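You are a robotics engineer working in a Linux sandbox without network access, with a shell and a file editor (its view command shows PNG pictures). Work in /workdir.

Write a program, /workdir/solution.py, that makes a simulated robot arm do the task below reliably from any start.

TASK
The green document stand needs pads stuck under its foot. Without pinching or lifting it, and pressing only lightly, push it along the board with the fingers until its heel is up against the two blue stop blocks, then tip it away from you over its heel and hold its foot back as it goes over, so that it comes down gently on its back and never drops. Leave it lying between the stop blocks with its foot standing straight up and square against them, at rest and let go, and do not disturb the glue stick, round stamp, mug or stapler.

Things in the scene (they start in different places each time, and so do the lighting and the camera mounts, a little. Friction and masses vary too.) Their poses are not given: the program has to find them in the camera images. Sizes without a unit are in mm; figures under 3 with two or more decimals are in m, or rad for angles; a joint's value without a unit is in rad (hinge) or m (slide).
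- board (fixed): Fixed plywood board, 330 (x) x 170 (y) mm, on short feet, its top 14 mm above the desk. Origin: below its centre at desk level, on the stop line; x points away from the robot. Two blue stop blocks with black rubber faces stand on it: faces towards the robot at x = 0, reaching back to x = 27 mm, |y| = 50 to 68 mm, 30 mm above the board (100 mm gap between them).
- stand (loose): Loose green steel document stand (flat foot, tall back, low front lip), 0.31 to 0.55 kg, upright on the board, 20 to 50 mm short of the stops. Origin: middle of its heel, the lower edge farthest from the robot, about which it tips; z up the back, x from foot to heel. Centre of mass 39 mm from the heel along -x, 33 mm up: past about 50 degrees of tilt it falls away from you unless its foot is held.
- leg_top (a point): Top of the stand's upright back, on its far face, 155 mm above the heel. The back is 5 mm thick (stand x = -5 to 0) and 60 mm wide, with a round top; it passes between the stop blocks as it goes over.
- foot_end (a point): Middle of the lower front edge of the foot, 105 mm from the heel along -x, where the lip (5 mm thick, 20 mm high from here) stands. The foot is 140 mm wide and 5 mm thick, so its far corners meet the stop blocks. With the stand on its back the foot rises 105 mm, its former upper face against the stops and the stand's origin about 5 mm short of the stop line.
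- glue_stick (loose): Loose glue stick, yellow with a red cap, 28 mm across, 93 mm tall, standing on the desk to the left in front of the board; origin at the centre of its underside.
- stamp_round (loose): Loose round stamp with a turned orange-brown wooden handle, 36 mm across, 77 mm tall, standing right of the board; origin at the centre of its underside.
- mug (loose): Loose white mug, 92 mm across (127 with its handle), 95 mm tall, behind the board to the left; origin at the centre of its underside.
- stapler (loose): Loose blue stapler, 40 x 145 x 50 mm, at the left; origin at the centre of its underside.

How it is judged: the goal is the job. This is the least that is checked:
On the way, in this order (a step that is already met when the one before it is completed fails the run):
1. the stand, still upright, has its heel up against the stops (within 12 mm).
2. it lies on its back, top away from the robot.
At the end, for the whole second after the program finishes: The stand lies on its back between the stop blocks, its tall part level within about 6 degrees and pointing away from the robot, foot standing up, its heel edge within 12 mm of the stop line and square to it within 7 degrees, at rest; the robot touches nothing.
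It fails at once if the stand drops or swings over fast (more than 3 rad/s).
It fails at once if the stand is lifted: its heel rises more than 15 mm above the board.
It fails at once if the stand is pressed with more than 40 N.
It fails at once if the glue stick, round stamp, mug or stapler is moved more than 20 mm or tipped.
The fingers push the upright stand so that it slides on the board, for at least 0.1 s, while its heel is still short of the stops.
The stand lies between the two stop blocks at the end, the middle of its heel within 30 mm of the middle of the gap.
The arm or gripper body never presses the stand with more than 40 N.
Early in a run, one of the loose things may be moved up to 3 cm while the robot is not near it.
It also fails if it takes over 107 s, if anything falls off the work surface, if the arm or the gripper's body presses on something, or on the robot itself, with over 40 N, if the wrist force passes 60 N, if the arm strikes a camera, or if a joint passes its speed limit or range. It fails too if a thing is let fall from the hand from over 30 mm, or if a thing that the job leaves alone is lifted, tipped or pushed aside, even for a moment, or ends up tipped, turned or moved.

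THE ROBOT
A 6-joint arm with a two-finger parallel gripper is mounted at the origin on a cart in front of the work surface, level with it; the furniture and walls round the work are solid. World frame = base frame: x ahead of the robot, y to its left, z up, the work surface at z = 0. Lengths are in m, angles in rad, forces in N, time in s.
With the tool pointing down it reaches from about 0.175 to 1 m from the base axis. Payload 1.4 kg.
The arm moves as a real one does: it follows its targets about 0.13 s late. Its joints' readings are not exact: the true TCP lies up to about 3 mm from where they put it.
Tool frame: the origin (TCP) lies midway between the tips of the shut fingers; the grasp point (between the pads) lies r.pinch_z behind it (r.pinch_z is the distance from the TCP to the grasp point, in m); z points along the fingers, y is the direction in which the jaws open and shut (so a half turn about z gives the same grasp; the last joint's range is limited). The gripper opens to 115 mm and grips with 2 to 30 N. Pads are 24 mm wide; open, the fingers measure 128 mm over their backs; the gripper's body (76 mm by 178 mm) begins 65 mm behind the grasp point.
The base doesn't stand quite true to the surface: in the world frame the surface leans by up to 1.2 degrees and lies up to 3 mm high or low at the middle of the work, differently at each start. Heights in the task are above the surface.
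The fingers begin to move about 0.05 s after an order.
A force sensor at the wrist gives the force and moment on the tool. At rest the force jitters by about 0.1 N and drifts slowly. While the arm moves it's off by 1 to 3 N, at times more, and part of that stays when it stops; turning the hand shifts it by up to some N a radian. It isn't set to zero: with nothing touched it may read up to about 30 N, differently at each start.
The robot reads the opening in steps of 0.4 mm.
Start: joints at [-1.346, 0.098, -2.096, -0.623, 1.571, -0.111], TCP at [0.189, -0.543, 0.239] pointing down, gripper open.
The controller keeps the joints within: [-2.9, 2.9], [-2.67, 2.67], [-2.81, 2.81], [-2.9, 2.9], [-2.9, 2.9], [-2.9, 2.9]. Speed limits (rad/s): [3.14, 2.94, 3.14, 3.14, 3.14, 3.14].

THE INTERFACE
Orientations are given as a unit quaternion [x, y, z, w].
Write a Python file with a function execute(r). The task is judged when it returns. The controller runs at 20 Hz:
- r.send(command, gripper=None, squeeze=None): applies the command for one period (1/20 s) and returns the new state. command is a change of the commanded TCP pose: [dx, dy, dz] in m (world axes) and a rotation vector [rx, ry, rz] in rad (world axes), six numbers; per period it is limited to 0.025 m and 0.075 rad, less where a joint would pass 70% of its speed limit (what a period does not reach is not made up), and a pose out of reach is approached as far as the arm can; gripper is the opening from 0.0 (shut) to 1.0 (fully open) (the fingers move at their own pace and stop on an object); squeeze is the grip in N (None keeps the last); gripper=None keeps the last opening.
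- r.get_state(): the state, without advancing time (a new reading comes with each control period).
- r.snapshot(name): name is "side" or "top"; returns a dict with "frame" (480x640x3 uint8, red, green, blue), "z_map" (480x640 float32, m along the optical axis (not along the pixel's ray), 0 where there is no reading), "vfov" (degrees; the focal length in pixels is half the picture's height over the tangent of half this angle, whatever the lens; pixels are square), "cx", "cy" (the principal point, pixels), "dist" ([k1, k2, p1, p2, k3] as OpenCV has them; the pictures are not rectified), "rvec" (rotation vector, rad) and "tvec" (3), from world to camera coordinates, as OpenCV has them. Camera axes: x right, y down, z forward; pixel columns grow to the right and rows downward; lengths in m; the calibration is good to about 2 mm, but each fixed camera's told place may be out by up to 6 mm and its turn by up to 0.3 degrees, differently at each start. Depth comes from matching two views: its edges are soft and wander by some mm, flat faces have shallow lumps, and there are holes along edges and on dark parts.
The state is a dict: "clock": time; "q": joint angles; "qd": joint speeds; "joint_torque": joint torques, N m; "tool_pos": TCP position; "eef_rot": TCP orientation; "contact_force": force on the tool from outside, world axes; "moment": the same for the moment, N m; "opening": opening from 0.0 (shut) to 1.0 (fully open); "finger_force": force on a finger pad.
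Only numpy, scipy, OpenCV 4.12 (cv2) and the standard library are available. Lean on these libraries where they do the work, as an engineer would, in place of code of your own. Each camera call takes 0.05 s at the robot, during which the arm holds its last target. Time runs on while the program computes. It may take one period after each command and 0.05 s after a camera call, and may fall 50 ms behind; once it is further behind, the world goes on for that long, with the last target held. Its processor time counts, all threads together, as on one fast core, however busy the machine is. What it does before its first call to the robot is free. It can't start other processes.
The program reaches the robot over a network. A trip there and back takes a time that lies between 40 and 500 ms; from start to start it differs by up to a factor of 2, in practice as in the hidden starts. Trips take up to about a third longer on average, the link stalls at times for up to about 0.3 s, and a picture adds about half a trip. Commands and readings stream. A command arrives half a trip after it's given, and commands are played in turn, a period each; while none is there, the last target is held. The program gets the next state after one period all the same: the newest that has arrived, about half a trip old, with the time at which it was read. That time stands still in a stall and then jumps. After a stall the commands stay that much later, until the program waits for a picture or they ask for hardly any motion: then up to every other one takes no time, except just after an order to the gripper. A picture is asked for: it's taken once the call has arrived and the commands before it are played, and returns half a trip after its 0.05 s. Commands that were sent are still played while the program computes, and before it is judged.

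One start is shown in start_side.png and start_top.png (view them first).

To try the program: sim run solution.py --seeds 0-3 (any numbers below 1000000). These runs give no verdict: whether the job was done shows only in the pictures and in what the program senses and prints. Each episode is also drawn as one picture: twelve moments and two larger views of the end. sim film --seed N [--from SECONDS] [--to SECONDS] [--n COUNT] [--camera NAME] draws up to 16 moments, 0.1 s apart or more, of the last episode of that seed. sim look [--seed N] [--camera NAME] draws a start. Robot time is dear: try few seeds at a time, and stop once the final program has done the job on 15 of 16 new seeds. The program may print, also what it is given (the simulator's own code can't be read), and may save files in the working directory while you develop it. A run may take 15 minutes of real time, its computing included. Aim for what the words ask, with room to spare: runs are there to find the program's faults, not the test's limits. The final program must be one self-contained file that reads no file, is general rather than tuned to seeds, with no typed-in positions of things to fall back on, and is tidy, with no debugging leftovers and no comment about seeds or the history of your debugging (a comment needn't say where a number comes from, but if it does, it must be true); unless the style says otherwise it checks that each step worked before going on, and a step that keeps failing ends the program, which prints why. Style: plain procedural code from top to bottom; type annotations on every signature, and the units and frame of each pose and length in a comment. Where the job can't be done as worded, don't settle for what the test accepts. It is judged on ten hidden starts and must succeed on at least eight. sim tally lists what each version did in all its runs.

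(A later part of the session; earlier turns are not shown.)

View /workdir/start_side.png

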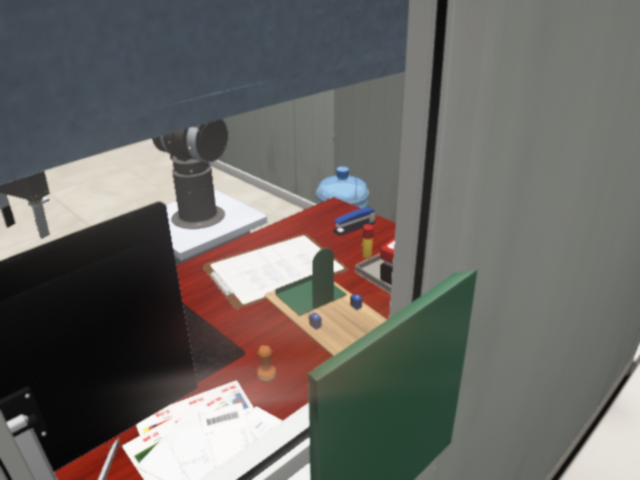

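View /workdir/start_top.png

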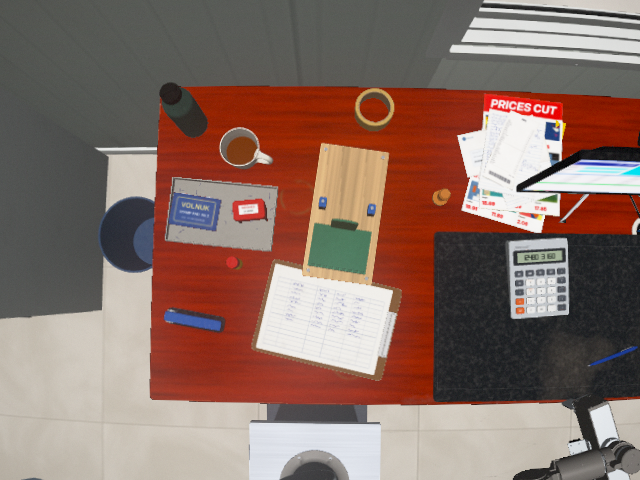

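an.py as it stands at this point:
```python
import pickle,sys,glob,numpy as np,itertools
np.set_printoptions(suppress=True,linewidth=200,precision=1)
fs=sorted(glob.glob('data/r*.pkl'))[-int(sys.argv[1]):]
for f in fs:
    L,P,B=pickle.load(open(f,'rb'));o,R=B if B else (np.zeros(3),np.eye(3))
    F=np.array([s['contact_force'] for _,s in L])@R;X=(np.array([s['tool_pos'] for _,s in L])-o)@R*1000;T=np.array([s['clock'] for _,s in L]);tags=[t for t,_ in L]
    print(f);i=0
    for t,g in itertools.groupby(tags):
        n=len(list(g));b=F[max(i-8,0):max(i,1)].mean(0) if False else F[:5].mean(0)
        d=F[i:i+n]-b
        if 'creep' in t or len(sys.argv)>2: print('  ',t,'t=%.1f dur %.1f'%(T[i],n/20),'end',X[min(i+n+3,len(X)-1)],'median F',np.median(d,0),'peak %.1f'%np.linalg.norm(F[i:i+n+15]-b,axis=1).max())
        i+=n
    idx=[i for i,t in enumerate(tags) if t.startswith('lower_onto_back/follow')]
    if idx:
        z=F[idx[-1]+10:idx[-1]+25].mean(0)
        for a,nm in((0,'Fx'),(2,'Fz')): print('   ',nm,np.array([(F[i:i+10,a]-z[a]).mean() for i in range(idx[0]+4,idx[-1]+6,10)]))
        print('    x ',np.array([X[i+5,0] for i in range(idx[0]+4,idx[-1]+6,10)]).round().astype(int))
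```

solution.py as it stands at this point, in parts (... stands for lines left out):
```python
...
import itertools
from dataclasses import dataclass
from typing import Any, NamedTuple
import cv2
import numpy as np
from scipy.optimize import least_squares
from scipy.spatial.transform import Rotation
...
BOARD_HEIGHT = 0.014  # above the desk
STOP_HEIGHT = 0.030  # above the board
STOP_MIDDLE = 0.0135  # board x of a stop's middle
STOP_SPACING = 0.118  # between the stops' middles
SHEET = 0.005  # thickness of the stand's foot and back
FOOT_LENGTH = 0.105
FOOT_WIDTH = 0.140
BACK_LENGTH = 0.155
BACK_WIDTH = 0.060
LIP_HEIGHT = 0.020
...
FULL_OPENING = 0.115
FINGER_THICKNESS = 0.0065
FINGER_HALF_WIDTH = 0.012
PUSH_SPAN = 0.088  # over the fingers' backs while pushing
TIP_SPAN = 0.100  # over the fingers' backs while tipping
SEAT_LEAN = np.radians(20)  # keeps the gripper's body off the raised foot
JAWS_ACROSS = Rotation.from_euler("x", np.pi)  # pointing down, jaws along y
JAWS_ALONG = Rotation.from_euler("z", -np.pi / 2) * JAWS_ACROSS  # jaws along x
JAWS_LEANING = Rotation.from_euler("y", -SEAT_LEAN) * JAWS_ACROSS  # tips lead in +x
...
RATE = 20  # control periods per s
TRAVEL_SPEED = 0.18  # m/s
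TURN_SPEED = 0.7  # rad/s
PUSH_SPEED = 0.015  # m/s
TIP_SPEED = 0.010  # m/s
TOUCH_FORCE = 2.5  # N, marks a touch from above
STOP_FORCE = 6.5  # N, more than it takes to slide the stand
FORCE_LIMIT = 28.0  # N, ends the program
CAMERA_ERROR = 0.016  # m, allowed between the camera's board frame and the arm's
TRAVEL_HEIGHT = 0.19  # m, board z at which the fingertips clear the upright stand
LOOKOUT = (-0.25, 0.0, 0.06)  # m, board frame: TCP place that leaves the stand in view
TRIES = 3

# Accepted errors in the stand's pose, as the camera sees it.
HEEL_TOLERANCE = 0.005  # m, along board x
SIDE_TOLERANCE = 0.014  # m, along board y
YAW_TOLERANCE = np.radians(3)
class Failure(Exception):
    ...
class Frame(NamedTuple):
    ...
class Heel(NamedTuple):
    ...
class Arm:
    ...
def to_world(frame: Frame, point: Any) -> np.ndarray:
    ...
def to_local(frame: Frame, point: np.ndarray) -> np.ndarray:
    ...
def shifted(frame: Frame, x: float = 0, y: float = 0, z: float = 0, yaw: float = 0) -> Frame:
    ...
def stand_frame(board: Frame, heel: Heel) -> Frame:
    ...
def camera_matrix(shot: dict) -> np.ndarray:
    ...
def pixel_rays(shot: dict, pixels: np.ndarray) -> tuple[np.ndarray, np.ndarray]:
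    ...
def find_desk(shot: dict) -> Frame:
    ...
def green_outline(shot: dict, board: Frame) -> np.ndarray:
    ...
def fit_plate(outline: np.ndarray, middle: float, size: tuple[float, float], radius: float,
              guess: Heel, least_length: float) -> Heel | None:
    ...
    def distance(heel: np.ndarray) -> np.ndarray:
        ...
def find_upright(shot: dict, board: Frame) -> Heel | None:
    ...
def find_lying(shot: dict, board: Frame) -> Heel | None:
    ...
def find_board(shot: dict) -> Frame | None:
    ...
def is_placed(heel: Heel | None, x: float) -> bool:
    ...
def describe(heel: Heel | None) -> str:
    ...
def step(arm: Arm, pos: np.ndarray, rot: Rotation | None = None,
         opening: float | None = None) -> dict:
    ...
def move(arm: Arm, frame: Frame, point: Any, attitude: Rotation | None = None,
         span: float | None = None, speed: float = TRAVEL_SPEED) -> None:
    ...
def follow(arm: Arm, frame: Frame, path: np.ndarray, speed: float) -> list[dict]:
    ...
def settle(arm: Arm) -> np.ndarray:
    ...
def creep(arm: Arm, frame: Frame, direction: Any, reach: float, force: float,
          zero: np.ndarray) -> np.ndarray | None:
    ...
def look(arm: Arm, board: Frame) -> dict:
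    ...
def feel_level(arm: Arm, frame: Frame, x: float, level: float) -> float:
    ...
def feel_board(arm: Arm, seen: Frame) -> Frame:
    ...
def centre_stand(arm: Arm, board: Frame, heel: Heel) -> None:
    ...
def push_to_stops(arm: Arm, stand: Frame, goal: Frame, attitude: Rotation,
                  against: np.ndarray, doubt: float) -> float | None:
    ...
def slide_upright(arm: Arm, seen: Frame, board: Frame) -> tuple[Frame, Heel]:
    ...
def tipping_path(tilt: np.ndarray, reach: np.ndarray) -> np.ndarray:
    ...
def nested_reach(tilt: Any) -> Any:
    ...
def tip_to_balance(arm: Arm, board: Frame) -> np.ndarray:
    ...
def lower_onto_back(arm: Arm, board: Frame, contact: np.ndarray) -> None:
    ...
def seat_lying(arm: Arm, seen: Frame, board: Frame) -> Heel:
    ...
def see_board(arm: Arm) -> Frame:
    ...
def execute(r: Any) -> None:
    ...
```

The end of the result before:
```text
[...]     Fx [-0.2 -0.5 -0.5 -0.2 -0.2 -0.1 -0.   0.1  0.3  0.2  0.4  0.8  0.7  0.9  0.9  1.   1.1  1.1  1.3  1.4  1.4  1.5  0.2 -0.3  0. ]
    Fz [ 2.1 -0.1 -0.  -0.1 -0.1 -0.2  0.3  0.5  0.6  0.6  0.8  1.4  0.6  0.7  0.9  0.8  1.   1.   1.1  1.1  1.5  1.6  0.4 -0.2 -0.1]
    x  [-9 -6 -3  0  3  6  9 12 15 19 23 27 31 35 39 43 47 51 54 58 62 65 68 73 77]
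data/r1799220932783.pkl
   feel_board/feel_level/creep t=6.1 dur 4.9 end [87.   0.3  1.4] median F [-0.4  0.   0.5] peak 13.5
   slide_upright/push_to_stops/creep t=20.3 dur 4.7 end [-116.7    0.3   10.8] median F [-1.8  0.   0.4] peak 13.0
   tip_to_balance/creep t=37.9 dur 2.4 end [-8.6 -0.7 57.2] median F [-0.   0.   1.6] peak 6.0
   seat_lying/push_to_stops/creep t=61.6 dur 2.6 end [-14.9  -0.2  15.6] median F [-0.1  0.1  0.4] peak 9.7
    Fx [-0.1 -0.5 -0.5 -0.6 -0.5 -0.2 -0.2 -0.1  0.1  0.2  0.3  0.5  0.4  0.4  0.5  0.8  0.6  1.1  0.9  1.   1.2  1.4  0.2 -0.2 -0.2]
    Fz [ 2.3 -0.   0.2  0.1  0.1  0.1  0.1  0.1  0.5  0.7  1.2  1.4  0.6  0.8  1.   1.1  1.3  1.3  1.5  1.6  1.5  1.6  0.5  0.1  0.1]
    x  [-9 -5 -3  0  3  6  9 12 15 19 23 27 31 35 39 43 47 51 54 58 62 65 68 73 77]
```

```bash
cd /workdir; sed -i 's/^CAMERA_ERROR = 0.016/CAMERA_ERROR = 0.018/' solution.py; sed -n '225,470p' solution.py; awk 'length>100' solution.py; sim tally
```

```bash
cd /workdir; sim run solution.py --seeds 100-115 | grep -v drawn; sim tally | tail -3
```

```text
            between = shifted(desk, *(left + right) / 2, BOARD_HEIGHT, np.arctan2(-dx, dy))
            board = shifted(between, x=-STOP_MIDDLE)
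            if find_upright(shot, board) is not None:
                return board
    return None


def is_placed(heel: Heel | None, x: float) -> bool:
    """Whether the heel is at board x (m), square to the stops and centred on them."""
    return (heel is not None and abs(heel.x - x) < HEEL_TOLERANCE
            and abs(heel.y) < SIDE_TOLERANCE and abs(heel.yaw) < YAW_TOLERANCE)


def describe(heel: Heel | None) -> str:
    """The heel's pose in the board frame, in words."""
    if heel is None:
        return "not seen"
    return f"x {heel.x * 1000:.1f} mm, y {heel.y * 1000:.1f} mm, {np.degrees(heel.yaw):.1f} deg"


# ---------------------------------------------------------------- motion


def step(arm: Arm, pos: np.ndarray, rot: Rotation | None = None,
         opening: float | None = None) -> dict:
    """Command a TCP pose (m, world) for one period and return the new state."""
    rot = arm.rot if rot is None else rot
    command = np.r_[pos - arm.pos, (rot * arm.rot.inv()).as_rotvec()]
    state = arm.robot.send(command, gripper=opening)
    arm.pos, arm.rot = pos, rot
    force = np.linalg.norm(state["contact_force"] - arm.idle_force)
    if force > FORCE_LIMIT:
        arm.robot.send(np.r_[state["tool_pos"] - pos, np.zeros(3)])
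        raise Failure(f"the hand met something with {force:.0f} N")
    return state


def move(arm: Arm, frame: Frame, point: Any, attitude: Rotation | None = None,
         span: float | None = None, speed: float = TRAVEL_SPEED) -> None:
    """Move the TCP smoothly and straight to a point (m) and attitude in the frame.

    `span` (m) is the width over the fingers' backs, `speed` the mean speed (m/s).
    """
    start, start_rot = arm.pos, arm.rot
    shift = to_world(frame, point) - start
    goal_rot = start_rot if attitude is None else frame.rot * attitude
    turn = (goal_rot * start_rot.inv()).as_rotvec()
    opening = None if span is None else (span - 2 * FINGER_THICKNESS) / FULL_OPENING
    duration = max(np.linalg.norm(shift) / speed, np.linalg.norm(turn) / TURN_SPEED, 0.5)
    for share in (1 - np.cos(np.linspace(0, np.pi, int(duration * RATE) + 1)[1:])) / 2:
        step(arm, start + share * shift, Rotation.from_rotvec(share * turn) * start_rot, opening)


def follow(arm: Arm, frame: Frame, path: np.ndarray, speed: float) -> list[dict]:
    """Move the TCP through points (m) of the frame at an even speed (m/s); return the states."""
    path = np.vstack([arm.pos, to_world(frame, path)])
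    along = np.r_[0, np.cumsum(np.linalg.norm(np.diff(path, axis=0), axis=1))]
    lengths = np.linspace(0, along[-1], int(along[-1] / speed * RATE) + 2)[1:]
    targets = np.column_stack([np.interp(lengths, along, axis) for axis in path.T])
    return [step(arm, target) for target in targets]


def settle(arm: Arm) -> np.ndarray:
    """Wait for the arm to come to rest; return the force it then reads (N, world)."""
    forces = [step(arm, arm.pos)["contact_force"] for _ in range(int(0.9 * RATE))]
    return np.mean(forces[-5:], axis=0)


def creep(arm: Arm, frame: Frame, direction: Any, reach: float, force: float,
          zero: np.ndarray) -> np.ndarray | None:
    """From rest, feel along a direction of the frame for at most `reach` (m).

    Stops when the reading, less `zero` (N, world), resists with `force` (N). Returns
    the TCP's place of contact (m, in the frame), or None if nothing resisted. The
    command stays about 1 mm ahead of the newest reading, which keeps the force low
    however late the readings come.
    """
    axis = frame.rot.apply(direction)
    start, first_reading = arm.pos, arm.robot.get_state()["tool_pos"]
    ordered = reached = 0.0  # m along the axis
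    while ordered < reach:
        ordered += np.clip(reached + 0.0009 - ordered, 0.000015, 0.0002)
        state = step(arm, start + ordered * axis)
        reached = (state["tool_pos"] - first_reading) @ axis
        if (zero - state["contact_force"]) @ axis > force:
            step(arm, start + reached * axis)
            return to_local(frame, arm.pos)
    return None


def look(arm: Arm, board: Frame) -> dict:
    """Draw the hand back out of the way and take a picture from above."""
    height = max(to_local(board, arm.pos)[2], LOOKOUT[2])  # m, board z
    move(arm, board, [*LOOKOUT[:2], height], JAWS_ACROSS, PUSH_SPAN)
    for _ in range(int(0.3 * RATE)):
        step(arm, arm.pos)
    return arm.robot.snapshot("top")


# ---------------------------------------------------------------- steps of the job


def feel_level(arm: Arm, frame: Frame, x: float, level: float) -> float:
    """Touch a face expected at x and z = `level` (m, in the frame); return its error in z (m)."""
    move(arm, frame, [x, 0, level + CAMERA_ERROR], speed=0.15)
    contact = creep(arm, frame, [0, 0, -1], 2 * CAMERA_ERROR, TOUCH_FORCE, settle(arm))
    if contact is None:
        raise Failure("the fingers felt no surface where the camera saw one")
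    return contact[2] - level


def feel_board(arm: Arm, seen: Frame) -> Frame:
    """The board frame with its height felt on the bare part beyond the stops."""
    x = 0.085  # m, board frame
    move(arm, seen, [-0.15, 0, TRAVEL_HEIGHT + 0.03], JAWS_ACROSS, PUSH_SPAN, speed=0.25)
    move(arm, seen, [x, 0, TRAVEL_HEIGHT + 0.01])
    board = shifted(seen, z=feel_level(arm, seen, x, 0))
    move(arm, board, [x, 0, TRAVEL_HEIGHT])
    return board


def centre_stand(arm: Arm, board: Frame, heel: Heel) -> None:
    """Slide the upright stand sideways to the board's middle by the edge of its foot."""
    # The edge is thin, so its height is felt first, on the foot itself.
    stand = stand_frame(board, heel)
    over_foot = np.array([-0.065, 0, 0.04])  # m, stand frame
    move(arm, stand, over_foot - [0.1, 0, 0], JAWS_ACROSS)
    move(arm, stand, over_foot)
    rise = feel_level(arm, stand, over_foot[0], SHEET)
    stand, goal = shifted(stand, z=rise), shifted(board, x=heel.x, z=rise)
    move(arm, stand, over_foot)

    # TCP places (m, stand frame) with the fingers against the edge, and clear of it.
    side = np.sign(heel.y)
    against = np.array([-0.055, side * (FOOT_WIDTH / 2 + FINGER_HALF_WIDTH), 0.002])
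    clear = against + [0, side * CAMERA_ERROR, 0]
    move(arm, stand, [-0.11, clear[1], 0.05])
    move(arm, stand, [-0.11, clear[1], 0.05], JAWS_ALONG, span=0.065)
    move(arm, stand, [*clear[:2], 0.04])
    move(arm, stand, clear, speed=0.05)
    move(arm, goal, against, JAWS_ALONG, speed=PUSH_SPEED)
    move(arm, goal, clear)
    move(arm, goal, [*clear[:2], 0.05])
    move(arm, goal, [LOOKOUT[0], clear[1], LOOKOUT[2]])


def push_to_stops(arm: Arm, stand: Frame, goal: Frame, attitude: Rotation,
                  against: np.ndarray, doubt: float) -> float | None:
    """Push the stand with both fingers towards its goal frame until the stops resist.

    `against` is the TCP's place (m, in either frame) with the fingers on the stand;
    the last `doubt` (m) is covered by feel. Returns how far beyond the goal (m) the
    stops were felt, or None if they were not.
    """
    behind = against - [doubt + 0.006, 0, 0]
    move(arm, stand, [behind[0], 0, 0.05], attitude, PUSH_SPAN)
    move(arm, stand, behind, speed=0.05)
    zero = settle(arm)
    move(arm, goal, against - [doubt, 0, 0], attitude, speed=PUSH_SPEED)
    settle(arm)
    contact = creep(arm, goal, [1, 0, 0], 2 * doubt + 0.004, STOP_FORCE, zero)
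    move(arm, goal, to_local(goal, arm.pos) - [0.015, 0, 0], speed=0.03)
    return None if contact is None else contact[0] - against[0]


def slide_upright(arm: Arm, seen: Frame, board: Frame) -> tuple[Frame, Heel]:
    """Bring the upright stand to the stops; return the board frame felt in x, and the heel."""
    against_lip = np.array([-FOOT_LENGTH - FINGER_HALF_WIDTH, 0, LIP_HEIGHT / 2])  # m, stand
    heel = find_upright(look(arm, board), seen)
    for _ in range(TRIES):
        print("upright stand:", describe(heel))
        felt = None
        if heel is not None and abs(heel.y) > SIDE_TOLERANCE:
            centre_stand(arm, board, heel)
        elif heel is not None:
            felt = push_to_stops(
                arm, stand_frame(board, heel), board, JAWS_ACROSS, against_lip, CAMERA_ERROR)
        heel = find_upright(look(arm, board), seen)
        if felt is not None and is_placed(heel, 0):
            print("heel at the stops:", describe(heel))
            return shifted(board, x=felt), heel
    raise Failure(f"the heel would not come up to the stops ({describe(heel)})")


def tipping_path(tilt: np.ndarray, reach: np.ndarray) -> np.ndarray:
    """TCP places (m, board frame) with the far fingertip on the tilted stand's back.

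    `reach` (m) is the fingertip's stand z at each tilt (rad). As the stand tilts, the
    foot's upper edge stays on the stops and the heel backs away from them.
    """
    sin, cos = np.sin(tilt), np.cos(tilt)
    x = (reach - SHEET) * sin - SHEET * cos - TIP_SPAN / 2
    return np.c_[x, np.zeros_like(x), reach * cos + SHEET * sin]


def nested_reach(tilt: Any) -> Any:
    """The far fingertip's stand z (m) when the near one is on the foot, at a tilt (rad)."""
    return SHEET + TIP_SPAN * np.sin(tilt)


def tip_to_balance(arm: Arm, board: Frame) -> np.ndarray:
    """Tip the stand to about 40 degrees and sink the hand until it is felt to fill the L.

    Returns that place of the TCP (m, board frame). If the foot is not felt under the
    near finger, the stand is set upright again before the next try.
    """
    high = 0.09  # m, stand z at which the gripper's body clears the upright back
    tilt = np.radians(np.linspace(0, 40, 41))
    reach = np.interp(tilt, tilt[[20, -1]], [high, nested_reach(tilt[-1]) + 0.005])
    path = tipping_path(tilt, reach)
    ready = path[0] - [0.010, 0, 0]
    move(arm, board, ready - [0.08, 0, 0], JAWS_ALONG, TIP_SPAN)
    move(arm, board, ready, speed=0.08)
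    for _ in range(TRIES):
        follow(arm, board, path, TIP_SPEED)
        contact = creep(arm, board, [0, 0, -1], 0.010, TOUCH_FORCE, settle(arm))
        if contact is not None:
            return contact
        follow(arm, board, np.vstack([path[::-1], ready]), TIP_SPEED)
    raise Failure("the near finger never felt the foot, so the stand was left upright")


def lower_onto_back(arm: Arm, board: Frame, contact: np.ndarray) -> None:
    """From the nested TCP place (m, board frame), carry the stand over and let it down."""
    # Through the balance the hand keeps filling the L, with 1 mm of play.
    tilt = np.radians(np.linspace(30, 55, 51))
    nested = tipping_path(tilt, nested_reach(tilt))
    nested[:, 2] += contact[2] - np.interp(contact[0], nested[:, 0], nested[:, 2]) + 0.001
    follow(arm, board, nested[nested[:, 0] > contact[0]], 0.6 * TIP_SPEED)

    # Then the foot, and later its lip, leans on the near finger. The hand sinks towards
    # the end, so that its friction presses the heel down and keeps it from skidding.
    landed = LIP_HEIGHT - SHEET + TIP_SPAN / 2  # m, TCP's board x with the stand flat
    x = np.linspace(nested[-1, 0], landed + 0.012, 60)
    sink = 0.012 * np.clip((x - landed + 0.035) / 0.04, 0, 1) ** 2
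    path = np.c_[x, np.zeros_like(x), nested[-1, 2] - sink]
    states = follow(arm, board, path, 0.8 * TIP_SPEED)

    last_stretch = [state["contact_force"] for state in states
                    if 0.002 < landed - to_local(board, state["tool_pos"])[0] < 0.010]
    load = board.rot.inv().apply(np.mean(last_stretch, axis=0) - settle(arm))[0]  # N, board x
    print(f"the foot leant on the finger with {load:.1f} N just before landing")
    move(arm, board, [x[-1] + 0.005, 0, 0.15], speed=0.1)


def seat_lying(arm: Arm, seen: Frame, board: Frame) -> Heel:
version 1, cap.py: 4 runs, on seeds 0-3; peak wrist force 0 N, highest fall 0 mm, largest shift of a thing to be left alone 0 mm
version 2, e1.py: 1 runs, on seeds 0; peak wrist force 0 N, highest fall 0 mm, largest shift of a thing to be left alone 0 mm
version 3, e2.py: 1 runs, on seeds 1; peak wrist force 18 N, highest fall 0 mm, largest shift of a thing to be left alone 0 mm
version 4, dev.py: 4 runs, on seeds 0-3; peak wrist force 15 N, highest fall 0 mm, largest shift of a thing to be left alone 0 mm
version 5, dev2.py: 2 runs, on seeds 2-3; peak wrist force 15 N, highest fall 0 mm, largest shift of a thing to be left alone 0 mm
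version 6, dev.py: 6 runs, on seeds 10-15; peak wrist force 18 N, highest fall 0 mm, largest shift of a thing to be left alone 0 mm
The program as it stands hasn't run.
```

```text
seed 100: ran (74.9 s, 0.27 s of it while the program computed)
  peaks (forces smoothed over 0.04 s; joint_speed as a share of its limit): {'wrist_N': 15.25, 'joint_speed': 0.36}
  printed:
    upright stand: x -20.6 mm, y 1.5 mm, 3.5 deg
    heel at the stops: x 1.7 mm, y -2.6 mm, -0.0 deg
    the foot leant on the finger with 1.0 N just before landing
    lying stand: x -7.0 mm, y -3.2 mm, -0.2 deg
    done, the stand lies against the stops: x -6.9 mm, y -3.2 mm, -0.2 deg
seed 101: ran (70.68 s, 0.17 s of it while the program computed)
  peaks (forces smoothed over 0.04 s; joint_speed as a share of its limit): {'wrist_N': 15.14, 'joint_speed': 0.39}
  printed:
    upright stand: x -40.3 mm, y 5.3 mm, -1.1 deg
    heel at the stops: x 1.5 mm, y 3.8 mm, 0.5 deg
    the foot leant on the finger with 1.0 N just before landing
    lying stand: x -6.1 mm, y 2.9 mm, 0.6 deg
    done, the stand lies against the stops: x -5.7 mm, y 3.1 mm, 0.3 deg
seed 102: ran (67.23 s, 0.18 s of it while the program computed)
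  peaks (forces smoothed over 0.04 s; joint_speed as a share of its limit): {'wrist_N': 12.32, 'joint_speed': 0.39}
  printed:
    upright stand: x -30.2 mm, y -1.0 mm, 1.0 deg
    heel at the stops: x 0.9 mm, y -0.3 mm, 0.5 deg
    the foot leant on the finger with 1.4 N just before landing
    lying stand: x -12.1 mm, y -0.0 mm, 0.2 deg
    done, the stand lies against the stops: x -7.1 mm, y -0.2 mm, 0.3 deg
seed 103: ran (68.18 s, 0.18 s of it while the program computed)
  peaks (forces smoothed over 0.04 s; joint_speed as a share of its limit): {'wrist_N': 14.62, 'joint_speed': 0.41}
  printed:
    upright stand: x -24.4 mm, y -6.2 mm, 1.6 deg
    heel at the stops: x 1.4 mm, y -4.1 mm, 0.6 deg
    the foot leant on the finger with 1.3 N just before landing
    lying stand: x -6.8 mm, y -4.2 mm, 0.3 deg
    done, the stand lies against the stops: x -5.4 mm, y -4.4 mm, -0.1 deg
seed 104: ran (72.88 s, 0.35 s of it while the program computed)
  peaks (forces smoothed over 0.04 s; joint_speed as a share of its limit): {'wrist_N': 12.83, 'joint_speed': 0.36}
  printed:
    upright stand: x -37.9 mm, y 3.3 mm, -0.8 deg
    heel at the stops: x 1.6 mm, y 3.6 mm, 0.3 deg
    the foot leant on the finger with 0.5 N just before landing
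    lying stand: x -15.8 mm, y 3.3 mm, 0.4 deg
    done, the stand lies against the stops: x -5.6 mm, y 3.5 mm, -0.0 deg
seed 105: ran (71.47 s, 0.16 s of it while the program computed)
  peaks (forces smoothed over 0.04 s; joint_speed as a share of its limit): {'wrist_N': 15.14, 'joint_speed': 0.37}
  printed:
    upright stand: x -37.1 mm, y -3.8 mm, -0.1 deg
    heel at the stops: x 1.2 mm, y -1.4 mm, 0.1 deg
    the foot leant on the finger with 1.6 N just before landing
    lying stand: x -6.1 mm, y -2.0 mm, -0.1 deg
    done, the stand lies against the stops: x -5.9 mm, y -1.9 mm, -0.3 deg
seed 106: ran (69.86 s, 0.31 s of it while the program computed)
  peaks (forces smoothed over 0.04 s; joint_speed as a share of its limit): {'wrist_N': 14.14, 'joint_speed': 0.39}
  printed:
    upright stand: x -21.1 mm, y -6.3 mm, -2.6 deg
    heel at the stops: x 1.9 mm, y -1.2 mm, 0.1 deg
    the foot leant on the finger with 1.1 N just before landing
    lying stand: x -8.1 mm, y -1.9 mm, 0.4 deg
    done, the stand lies against the stops: x -6.0 mm, y -0.1 mm, -0.4 deg
seed 107: ran (74.3 s, 0.28 s of it while the program computed)
  peaks (forces smoothed over 0.04 s; joint_speed as a share of its limit): {'wrist_N': 15.29, 'joint_speed': 0.4}
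  printed:
    upright stand: x -34.1 mm, y -6.5 mm, 4.5 deg
    heel at the stops: x 1.9 mm, y -8.4 mm, 0.1 deg
    the foot leant on the finger with 1.2 N just before landing
    lying stand: x -9.2 mm, y -8.0 mm, -0.1 deg
    done, the stand lies against the stops: x -5.8 mm, y -8.4 mm, 0.1 deg
seed 108: ran (74.1 s, 0.16 s of it while the program computed)
  peaks (forces smoothed over 0.04 s; joint_speed as a share of its limit): {'wrist_N': 15.55, 'joint_speed': 0.37}
  printed:
    upright stand: x -41.7 mm, y -6.8 mm, 3.5 deg
    heel at the stops: x 1.8 mm, y -4.5 mm, 0.1 deg
    the foot leant on the finger with 1.4 N just before landing
    lying stand: x -5.8 mm, y -4.6 mm, 0.1 deg
    done, the stand lies against the stops: x -5.8 mm, y -4.5 mm, 0.0 deg
seed 109: ran (70.25 s, 0.07 s of it while the program computed)
  peaks (forces smoothed over 0.04 s; joint_speed as a share of its limit): {'wrist_N': 14.64, 'joint_speed': 0.38}
  printed:
    upright stand: x -32.2 mm, y -4.5 mm, 0.0 deg
    heel at the stops: x 1.1 mm, y -1.6 mm, 0.3 deg
    the foot leant on the finger with 1.4 N just before landing
    lying stand: x -5.6 mm, y -1.5 mm, -0.2 deg
    done, the stand lies against the stops: x -5.6 mm, y -1.6 mm, -0.1 deg
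seed 110: ran (75.03 s, 0.06 s of it while the program computed)
  peaks (forces smoothed over 0.04 s; joint_speed as a share of its limit): {'wrist_N': 14.06, 'joint_speed': 0.39}
  printed:
    upright stand: x -42.0 mm, y 5.7 mm, 1.8 deg
    heel at the stops: x 1.2 mm, y 2.9 mm, 0.5 deg
    the foot leant on the finger with 1.2 N just before landing
    lying stand: x -5.6 mm, y 1.9 mm, -0.1 deg
    done, the stand lies against the stops: x -5.6 mm, y 1.8 mm, -0.1 deg
seed 111: ran (71.82 s, 0.24 s of it while the program computed)
  peaks (forces smoothed over 0.04 s; joint_speed as a share of its limit): {'wrist_N': 15.01, 'joint_speed': 0.4}
  printed:
    upright stand: x -26.3 mm, y -6.9 mm, 4.7 deg
    heel at the stops: x 1.9 mm, y -10.3 mm, 0.1 deg
    the foot leant on the finger with 1.6 N just before landing
    lying stand: x -6.1 mm, y -9.6 mm, 0.0 deg
    done, the stand lies against the stops: x -6.1 mm, y -9.5 mm, -0.0 deg
seed 112: ran (73.09 s, 0.15 s of it while the program computed)
  peaks (forces smoothed over 0.04 s; joint_speed as a share of its limit): {'wrist_N': 14.39, 'joint_speed': 0.39}
  printed:
    upright stand: x -45.3 mm, y -0.9 mm, -1.9 deg
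    heel at the stops: x 2.4 mm, y 1.4 mm, 0.5 deg
    the foot leant on the finger with 0.9 N just before landing
    lying stand: x -7.1 mm, y 1.2 mm, 0.4 deg
    done, the stand lies against the stops: x -7.1 mm, y 1.2 mm, 0.4 deg
seed 113: ran (66.64 s, 0.23 s of it while the program computed)
  peaks (forces smoothed over 0.04 s; joint_speed as a share of its limit): {'wrist_N': 13.19, 'joint_speed': 0.4}
  printed:
    upright stand: x -35.8 mm, y 5.4 mm, -3.4 deg
    heel at the stops: x 1.0 mm, y 3.9 mm, 0.1 deg
    the foot leant on the finger with 1.5 N just before landing
    lying stand: x -5.7 mm, y 3.6 mm, -0.1 deg
    done, the stand lies against the stops: x -5.7 mm, y 3.7 mm, -0.2 deg
seed 114: ran (77.22 s, 0.09 s of it while the program computed)
  peaks (forces smoothed over 0.04 s; joint_speed as a share of its limit): {'wrist_N': 15.97, 'joint_speed': 0.4}
  printed:
    upright stand: x -30.2 mm, y 0.8 mm, 0.4 deg
    heel at the stops: x 2.6 mm, y 1.3 mm, 0.5 deg
    the foot leant on the finger with 1.3 N just before landing
    lying stand: x -9.1 mm, y 0.4 mm, 0.2 deg
    done, the stand lies against the stops: x -5.9 mm, y 1.8 mm, -0.3 deg
seed 115: ran (74.46 s, 0.11 s of it while the program computed)
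  peaks (forces smoothed over 0.04 s; joint_speed as a share of its limit): {'wrist_N': 15.14, 'joint_speed': 0.4}
  printed:
    upright stand: x -48.3 mm, y -6.2 mm, -0.8 deg
    heel at the stops: x 1.9 mm, y -2.4 mm, 0.1 deg
    the foot leant on the finger with 1.8 N just before landing
    lying stand: x -5.7 mm, y -2.6 mm, 0.2 deg
    done, the stand lies against the stops: x -5.6 mm, y -2.7 mm, 0.2 deg
16 run
version 5, dev2.py: 2 runs, on seeds 2-3; peak wrist force 15 N, highest fall 0 mm, largest shift of a thing to be left alone 0 mm
version 6, dev.py: 6 runs, on seeds 10-15; peak wrist force 18 N, highest fall 0 mm, largest shift of a thing to be left alone 0 mm
version 7, solution.py as it stands: 16 runs, on seeds 100-115; peak wrist force 16 N, highest fall 0 mm, largest shift of a thing to be left alone 0 mm
```

```bash
cd /workdir; cat solution.py wrap.py > dev.py; sim run dev.py --seeds 104 | grep -v drawn; sim run dev.py --seeds 102 | grep -v drawn; python3 an.py 2; cat > tr.py <<'E'
import pickle,sys,glob,numpy as np
np.set_printoptions(suppress=True,linewidth=200,precision=2)
for f in sorted(glob.glob('data/r*.pkl'))[-int(sys.argv[1]):]:
    L,P,(o,R)=pickle.load(open(f,'rb'))
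    z=np.mean([np.r_[s['contact_force'],s['moment']] for t,s in L if t=='lower_onto_back/settle'],0)
    print(f)
    for t,s in [l for l in L if l[0]=='lower_onto_back/follow'][::2]:
        x=(s['tool_pos']-o)@R*1000
        if 22<x[0]<70: print(round(s['clock'],2),x,(s['contact_force']-z[:3])@R,(s['moment']-z[3:])@R)
E
python3 tr.py 2
```

```text
seed 104: ran (72.46 s, 0.45 s of it while the program computed)
  peaks (forces smoothed over 0.04 s; joint_speed as a share of its limit): {'wrist_N': 14.43, 'joint_speed': 0.36}
  printed:
    upright stand: x -37.9 mm, y 3.3 mm, -0.8 deg
    heel at the stops: x 1.6 mm, y 3.6 mm, 0.2 deg
    the foot leant on the finger with 1.1 N just before landing
    lying stand: x -13.0 mm, y 3.4 mm, 0.4 deg
    done, the stand lies against the stops: x -5.5 mm, y 3.5 mm, 0.0 deg
    first look x -37.9 mm, y 3.3 mm, -0.8 deg [ 0.6666 -0.0557  0.008 ] [ 0.6725 -0.0529  0.0096]
1 run
seed 102: ran (67.31 s, 0.25 s of it while the program computed)
  peaks (forces smoothed over 0.04 s; joint_speed as a share of its limit): {'wrist_N': 13.96, 'joint_speed': 0.39}
  printed:
    upright stand: x -30.1 mm, y -0.9 mm, 1.1 deg
    heel at the stops: x 0.8 mm, y -0.3 mm, 0.6 deg
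    the foot leant on the finger with 1.2 N just before landing
    lying stand: x -13.9 mm, y -0.1 mm, 0.3 deg
    done, the stand lies against the stops: x -7.1 mm, y -0.2 mm, 0.3 deg
    first look x -30.1 mm, y -0.9 mm, 1.1 deg [ 0.6532 -0.0653  0.0141] [ 0.6456 -0.0649  0.0092]
1 run
data/r1799221508444.pkl
   feel_board/feel_level/creep t=6.1 dur 4.5 end [80.  -4.4  1.7] median F [-0.1  0.1  0.1] peak 14.8
   slide_upright/push_to_stops/creep t=20.4 dur 8.2 end [-116.7   -4.2   11.1] median F [-1.3  0.2  0.4] peak 12.2
   tip_to_balance/creep t=41.5 dur 3.0 end [-8.6 -0.7 57.2] median F [-0.1  0.2  1.1] peak 5.6
   seat_lying/push_to_stops/creep t=66.2 dur 2.5 end [-14.8  -0.9  16. ] median F [-1.4  0.4  1. ] peak 10.2
    Fx [ 0.  -0.7 -0.5 -0.4 -0.2 -0.3 -0.  -0.1  0.2  0.2  0.4  0.5  0.8  0.8  0.8  0.9  1.   1.1  1.4  1.6  0.4 -0.2 -0.1 -0.1  0.1]
    Fz [3.1 0.2 0.3 0.1 0.1 0.  0.2 0.4 0.5 1.1 1.1 1.8 1.  0.9 1.  1.3 1.3 1.4 1.4 1.6 0.4 0.1 0.3 0.3 0.2]
    x  [-9 -6 -3  0  3  6  9 12 15 19 23 27 31 35 39 43 47 51 54 58 61 65 69 73 77]
data/r1799221634665.pkl
   feel_board/feel_level/creep t=6.0 dur 6.1 end [92.8  0.2  1. ] median F [0.1 0.2 0.2] peak 14.2
   slide_upright/push_to_stops/creep t=21.3 dur 3.5 end [-117.     0.1   10.4] median F [-1.1  0.2  0. ] peak 12.3
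   tip_to_balance/creep t=37.8 dur 1.9 end [-8.9 -0.1 57.1] median F [-0.2  0.1  0.8] peak 5.8
   seat_lying/push_to_stops/creep t=61.4 dur 2.2 end [-15.1   0.1  15.3] median F [-1.5 -0.1  0.7] peak 10.3
    Fx [-0.6 -0.6 -0.5 -0.3 -0.2 -0.2 -0.1  0.   0.2  0.2  0.2  0.3  0.4  0.6  0.7  1.1  1.3  1.2  1.3  1.4  1.1  0.  -0.  -0.1 -0. ]
    Fz [ 1.8  0.   0.  -0.1 -0.  -0.3 -0.2  0.1  0.3  0.5  0.9  1.3  0.7  0.7  0.9  0.9  1.1  1.1  1.3  1.1  0.6  0.1 -0.  -0.1 -0.1]
    x  [-9 -6 -3  0  3  6  9 11 14 18 22 26 30 34 38 42 46 50 54 57 61 64 68 72 76]
data/r1799221508444.pkl
49.88 [22.73 -0.76 55.74] [0.31 0.34 0.77] [ 0.01 -0.03 -0.01]
49.98 [23.54 -0.76 55.75] [0.47 0.22 0.98] [ 0.01 -0.04 -0.01]
50.08 [24.34 -0.76 55.75] [0.48 0.23 1.12] [-0.   -0.04  0.01]
50.17 [25.14 -0.76 55.75] [0.27 0.46 1.52] [-0.   -0.05  0.01]
50.27 [25.94 -0.76 55.75] [0.61 0.39 1.4 ] [ 0.02 -0.05 -0.02]
50.37 [26.67 -0.76 55.76] [0.33 0.59 1.69] [ 0.01 -0.07  0.02]
50.48 [27.54 -0.76 55.76] [0.57 0.21 1.95] [ 0.01 -0.07  0.01]
50.58 [28.34 -0.76 55.76] [0.7  0.09 1.81] [-0.   -0.08 -0.01]
50.67 [28.86 -0.76 55.54] [0.64 0.04 1.  ] [-0.   -0.08 -0.01]
50.77 [29.56 -0.75 55.33] [0.74 0.12 0.95] [ 0.01 -0.05 -0.  ]
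50.88 [30.45 -0.75 55.41] [0.94 0.02 1.12] [ 0.01 -0.05 -0.01]
50.97 [31.3  -0.75 55.55] [ 0.46 -0.12  0.87] [ 0.   -0.04 -0.  ]
51.08 [32.22 -0.75 55.62] [ 0.72 -0.13  0.93] [-0.01 -0.06 -0.01]
51.17 [33.02 -0.75 55.6 ] [ 0.93 -0.2   0.76] [-0.02 -0.07  0.02]
51.27 [33.82 -0.75 55.56] [ 0.69 -0.1   0.73] [ 0.02 -0.08  0.02]
51.38 [34.63 -0.76 55.52] [ 0.68 -0.08  1.03] [-0.02 -0.06  0.01]
51.48 [35.43 -0.75 55.47] [0.99 0.22 0.87] [ 0.01 -0.06  0.  ]
51.58 [36.22 -0.76 55.41] [ 0.57 -0.22  0.87] [ 0.01 -0.06 -0.01]
51.67 [37.02 -0.76 55.34] [0.82 0.18 0.91] [-0.01 -0.06 -0.01]
51.77 [37.82 -0.76 55.25] [0.75 0.05 0.86] [ 0.01 -0.07 -0.01]
51.88 [38.61 -0.76 55.16] [0.83 0.06 1.06] [ 0.02 -0.05  0.  ]
51.98 [39.4  -0.76 55.05] [0.73 0.05 0.78] [ 0.02 -0.1   0.  ]
52.08 [40.19 -0.76 54.94] [0.59 0.26 0.81] [ 0.01 -0.08 -0.01]
52.17 [40.98 -0.76 54.82] [0.76 0.37 0.94] [ 0.   -0.08 -0.01]
52.27 [41.77 -0.76 54.69] [0.73 0.1  1.1 ] [ 0.01 -0.08  0.02]
52.38 [42.55 -0.76 54.55] [0.86 0.4  1.25] [ 0.   -0.09  0.  ]
52.48 [43.33 -0.76 54.4 ] [0.9  0.52 1.25] [ 0.01 -0.1   0.  ]
52.58 [44.11 -0.76 54.24] [1.02 0.23 1.4 ] [ 0.03 -0.07 -0.01]
52.67 [44.89 -0.76 54.07] [1.14 0.07 1.16] [-0.01 -0.1   0.  ]
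52.77 [45.67 -0.76 53.9 ] [0.88 0.48 1.29] [ 0.03 -0.1  -0.01]
52.88 [46.45 -0.76 53.72] [1.06 0.19 0.82] [-0.   -0.1  -0.01]
52.98 [47.22 -0.76 53.52] [1.02 0.02 1.24] [ 0.01 -0.1  -0.02]
53.08 [47.99 -0.76 53.32] [ 0.82 -0.03  1.38] [ 0.01 -0.09 -0.  ]
53.17 [48.77 -0.76 53.12] [1.04 0.19 1.32] [ 0.02 -0.11 -0.01]
53.27 [49.54 -0.76 52.9 ] [0.97 0.35 1.59] [-0.01 -0.09 -0.  ]
53.38 [50.3  -0.76 52.68] [ 1.1  -0.05  1.46] [ 0.02 -0.11  0.01]
53.48 [51.06 -0.76 52.44] [0.91 0.43 1.18] [-0.01 -0.11 -0.  ]
53.58 [51.82 -0.76 52.19] [1.07 0.43 1.11] [ 0.01 -0.1  -0.01]
53.67 [52.57 -0.76 51.94] [1.16 0.15 1.04] [-0.01 -0.11 -0.01]
53.77 [53.33 -0.76 51.69] [1.23 0.35 1.22] [-0.   -0.13  0.  ]
53.88 [54.08 -0.76 51.42] [1.33 0.24 1.09] [-0.   -0.09 -0.  ]
53.98 [54.84 -0.76 51.16] [1.56 0.19 1.62] [ 0.01 -0.12 -0.02]
54.08 [55.59 -0.76 50.88] [1.53 0.25 1.68] [ 0.   -0.12 -0.  ]
54.17 [56.33 -0.76 50.6 ] [1.12 0.09 1.46] [-0.   -0.13 -0.  ]
54.27 [57.   -0.76 50.31] [1.42 0.13 1.48] [ 0.01 -0.13 -0.01]
54.38 [57.79 -0.76 49.98] [1.78 0.14 1.31] [ 0.   -0.14 -0.01]
54.48 [58.54 -0.76 49.68] [1.75 0.08 1.73] [ 0.01 -0.13 -0.01]
54.58 [59.27 -0.76 49.36] [1.79 0.23 1.57] [ 0.01 -0.13 -0.01]
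54.67 [59.99 -0.76 49.03] [1.33 0.21 1.42] [ 0.   -0.14 -0.02]
54.77 [60.69 -0.75 48.67] [1.03 0.22 0.73] [ 0.03 -0.17 -0.01]
54.88 [60.81 -0.73 47.68] [-0.06  0.18 -0.19] [ 0.01  0.01 -0.  ]
54.98 [61.45 -0.72 47.22] [-0.47 -0.03  0.  ] [ 0.   -0.02  0.02]
55.08 [62.51 -0.73 47.25] [-0.18  0.19  0.39] [-0.01  0.01 -0.01]
55.17 [63.46 -0.75 47.19] [-0.16  0.37  0.09] [-0.01 -0.02 -0.  ]
55.27 [64.22 -0.75 46.9 ] [-0.13 -0.1  -0.13] [-0. -0.  0.]
55.38 [64.93 -0.75 46.53] [-0.27 -0.23  0.03] [-0.01  0.01 -0.  ]
55.48 [65.66 -0.76 46.17] [-0.34 -0.33  0.13] [-0.    0.01 -0.01]
55.58 [66.38 -0.76 45.81] [-0.23  0.01  0.06] [0.   0.01 0.01]
55.67 [67.1  -0.76 45.44] [-0.21 -0.09  0.34] [ 0.    0.01 -0.  ]
55.77 [67.8  -0.76 45.06] [-0.03 -0.13  0.3 ] [-0.01  0.   -0.  ]
55.88 [68.49 -0.76 44.66] [-0.11 -0.    0.12] [0.   0.01 0.01]
55.98 [69.18 -0.76 44.27] [-0.12  0.07  0.08] [-0.01 -0.    0.02]
56.08 [69.88 -0.76 43.89] [-0.01 -0.2   0.19] [0.01 0.01 0.  ]
data/r1799221634665.pkl
45.16 [22.63 -0.13 55.72] [0.15 0.03 0.87] [-0.   -0.01 -0.  ]
45.26 [23.43 -0.13 55.72] [ 0.38 -0.18  1.02] [-0.01 -0.02 -0.01]
45.36 [24.23 -0.13 55.72] [ 0.47 -0.18  1.21] [ 0.01 -0.02  0.  ]
45.46 [25.03 -0.13 55.73] [ 0.71 -0.1   1.47] [ 0.01 -0.03  0.02]
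45.56 [25.83 -0.13 55.73] [ 0.23 -0.08  1.1 ] [ 0.   -0.01  0.01]
45.66 [26.63 -0.13 55.73] [ 0.05 -0.06  1.56] [ 0.   -0.04 -0.01]
45.76 [27.43 -0.13 55.73] [ 0.45 -0.31  1.31] [ 0.02 -0.05  0.  ]
45.86 [28.16 -0.12 55.66] [ 0.26 -0.37  0.88] [ 0.   -0.05 -0.01]
45.96 [28.7  -0.11 55.4 ] [0.55 0.09 0.62] [ 0.   -0.05  0.02]
46.06 [29.49 -0.11 55.36] [0.31 0.03 0.68] [ 0.02 -0.07 -0.  ]
46.16 [30.42 -0.11 55.49] [0.2  0.2  0.53] [ 0.01 -0.05 -0.  ]
46.26 [31.31 -0.11 55.59] [ 0.33 -0.03  0.58] [-0.01 -0.07 -0.01]
46.36 [32.12 -0.12 55.6 ] [ 0.38 -0.07  0.69] [ 0.01 -0.05  0.  ]
46.46 [32.92 -0.12 55.58] [ 0.49 -0.03  0.81] [-0.   -0.02 -0.  ]
46.56 [33.72 -0.13 55.54] [ 0.82 -0.13  0.82] [ 0.01 -0.06  0.  ]
46.66 [34.53 -0.13 55.5 ] [ 0.47 -0.24  0.9 ] [-0.   -0.06 -0.  ]
46.76 [35.33 -0.13 55.44] [ 0.81 -0.18  0.81] [ 0.   -0.06 -0.03]
46.86 [36.12 -0.13 55.38] [0.84 0.06 0.78] [ 0.02 -0.06 -0.01]
46.96 [36.92 -0.13 55.3 ] [ 0.97 -0.04  0.93] [ 0.01 -0.07  0.02]
47.06 [37.71 -0.13 55.22] [0.74 0.08 0.8 ] [ 0.02 -0.07 -0.  ]
47.16 [38.5  -0.13 55.12] [0.72 0.09 0.72] [-0.01 -0.08  0.01]
47.26 [39.29 -0.13 55.02] [ 0.73 -0.07  0.95] [-0.   -0.06 -0.01]
47.35 [40.02 -0.13 54.91] [1.06 0.12 1.02] [ 0.01 -0.05  0.01]
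47.46 [40.87 -0.13 54.78] [ 1.1  -0.37  1.  ] [ 0.01 -0.06 -0.  ]
47.56 [41.66 -0.13 54.65] [ 0.88 -0.01  1.01] [-0.02 -0.08 -0.01]
47.66 [42.45 -0.13 54.51] [1.01 0.11 0.84] [ 0.   -0.09 -0.01]
47.76 [43.23 -0.13 54.36] [ 1.19 -0.34  0.83] [-0.   -0.07  0.01]
47.86 [44.01 -0.13 54.2 ] [ 0.94 -0.2   0.92] [ 0.01 -0.09  0.  ]
47.96 [44.79 -0.13 54.03] [ 1.2  -0.02  0.95] [ 0.03 -0.09 -0.  ]
48.06 [45.57 -0.13 53.86] [ 1.31 -0.31  1.05] [ 0.   -0.08 -0.01]
48.16 [46.35 -0.13 53.67] [1.4  0.04 1.15] [ 0.01 -0.09  0.01]
48.26 [47.12 -0.13 53.48] [1.38 0.12 1.22] [ 0.01 -0.08  0.01]
48.36 [47.89 -0.13 53.27] [1.31 0.21 1.16] [ 0.01 -0.09  0.02]
48.46 [48.66 -0.13 53.06] [1.22 0.05 1.16] [ 0.01 -0.09  0.01]
48.56 [49.42 -0.13 52.84] [1.26 0.05 1.08] [-0.   -0.08 -0.01]
48.66 [50.19 -0.13 52.62] [ 1.5  -0.1   1.28] [-0.   -0.09  0.01]
48.76 [50.96 -0.13 52.39] [ 1.22 -0.3   0.8 ] [ 0.02 -0.11 -0.01]
48.86 [51.71 -0.13 52.14] [ 1.28 -0.09  1.15] [ 0.01 -0.12  0.01]
48.96 [52.47 -0.13 51.89] [1.09 0.02 1.41] [-0.   -0.11  0.01]
49.06 [53.22 -0.13 51.63] [ 1.47 -0.01  1.13] [ 0.01 -0.11  0.01]
49.16 [53.97 -0.13 51.36] [ 1.48 -0.16  1.28] [-0.01 -0.09  0.02]
49.26 [54.72 -0.13 51.09] [1.41 0.22 1.22] [-0.   -0.11 -0.01]
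49.36 [55.47 -0.13 50.81] [ 1.51 -0.03  1.02] [ 0.01 -0.11  0.01]
49.46 [56.22 -0.13 50.52] [ 1.43 -0.2   1.01] [ 0.01 -0.12 -0.01]
49.56 [56.96 -0.13 50.23] [ 1.45 -0.07  1.2 ] [-0.01 -0.11  0.01]
49.66 [57.7  -0.13 49.93] [ 1.42 -0.04  1.23] [ 0.01 -0.13 -0.  ]
49.76 [58.44 -0.13 49.63] [ 1.46 -0.11  1.08] [-0.01 -0.1   0.01]
49.86 [59.17 -0.13 49.31] [ 1.29 -0.14  0.82] [ 0.   -0.12  0.01]
49.96 [59.88 -0.13 48.97] [ 1.53 -0.05  1.01] [ 0.   -0.14  0.  ]
50.06 [60.59 -0.12 48.62] [ 1.57 -0.02  1.05] [ 0.   -0.14  0.02]
50.16 [61.3  -0.13 48.27] [1.57 0.07 0.9 ] [ 0.01 -0.13  0.02]
50.26 [61.57 -0.1  47.45] [-0.03 -0.21 -0.3 ] [-0.01  0.    0.  ]
50.36 [62.   -0.07 46.8 ] [0.38 0.2  0.2 ] [ 0.    0.01 -0.  ]
50.46 [63.01 -0.09 46.74] [ 0.06 -0.06  0.3 ] [-0.    0.01 -0.  ]
50.56 [64.01 -0.12 46.7 ] [-0.14 -0.1   0.13] [-0.01 -0.01  0.  ]
50.66 [64.8  -0.12 46.44] [-0.2  -0.09  0.19] [ 0.01 -0.   -0.  ]
50.76 [65.51 -0.12 46.07] [ 0.1  -0.22 -0.01] [ 0.01  0.01 -0.02]
50.86 [66.24 -0.12 45.71] [-0.04 -0.15 -0.42] [ 0.   -0.01 -0.01]
50.96 [66.96 -0.13 45.34] [ 0.06 -0.28  0.02] [ 0.    0.02 -0.01]
51.06 [67.67 -0.13 44.97] [-0.12 -0.25 -0.2 ] [-0.02  0.    0.01]
51.16 [68.37 -0.13 44.58] [ 0.02 -0.41  0.17] [ 0.01 -0.01  0.02]
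51.26 [69.06 -0.13 44.18] [-0.07 -0.36  0.09] [-0.02 -0.    0.01]
51.36 [69.76 -0.11 43.82] [-0.1  -0.22  0.14] [0.01 0.01 0.01]
```

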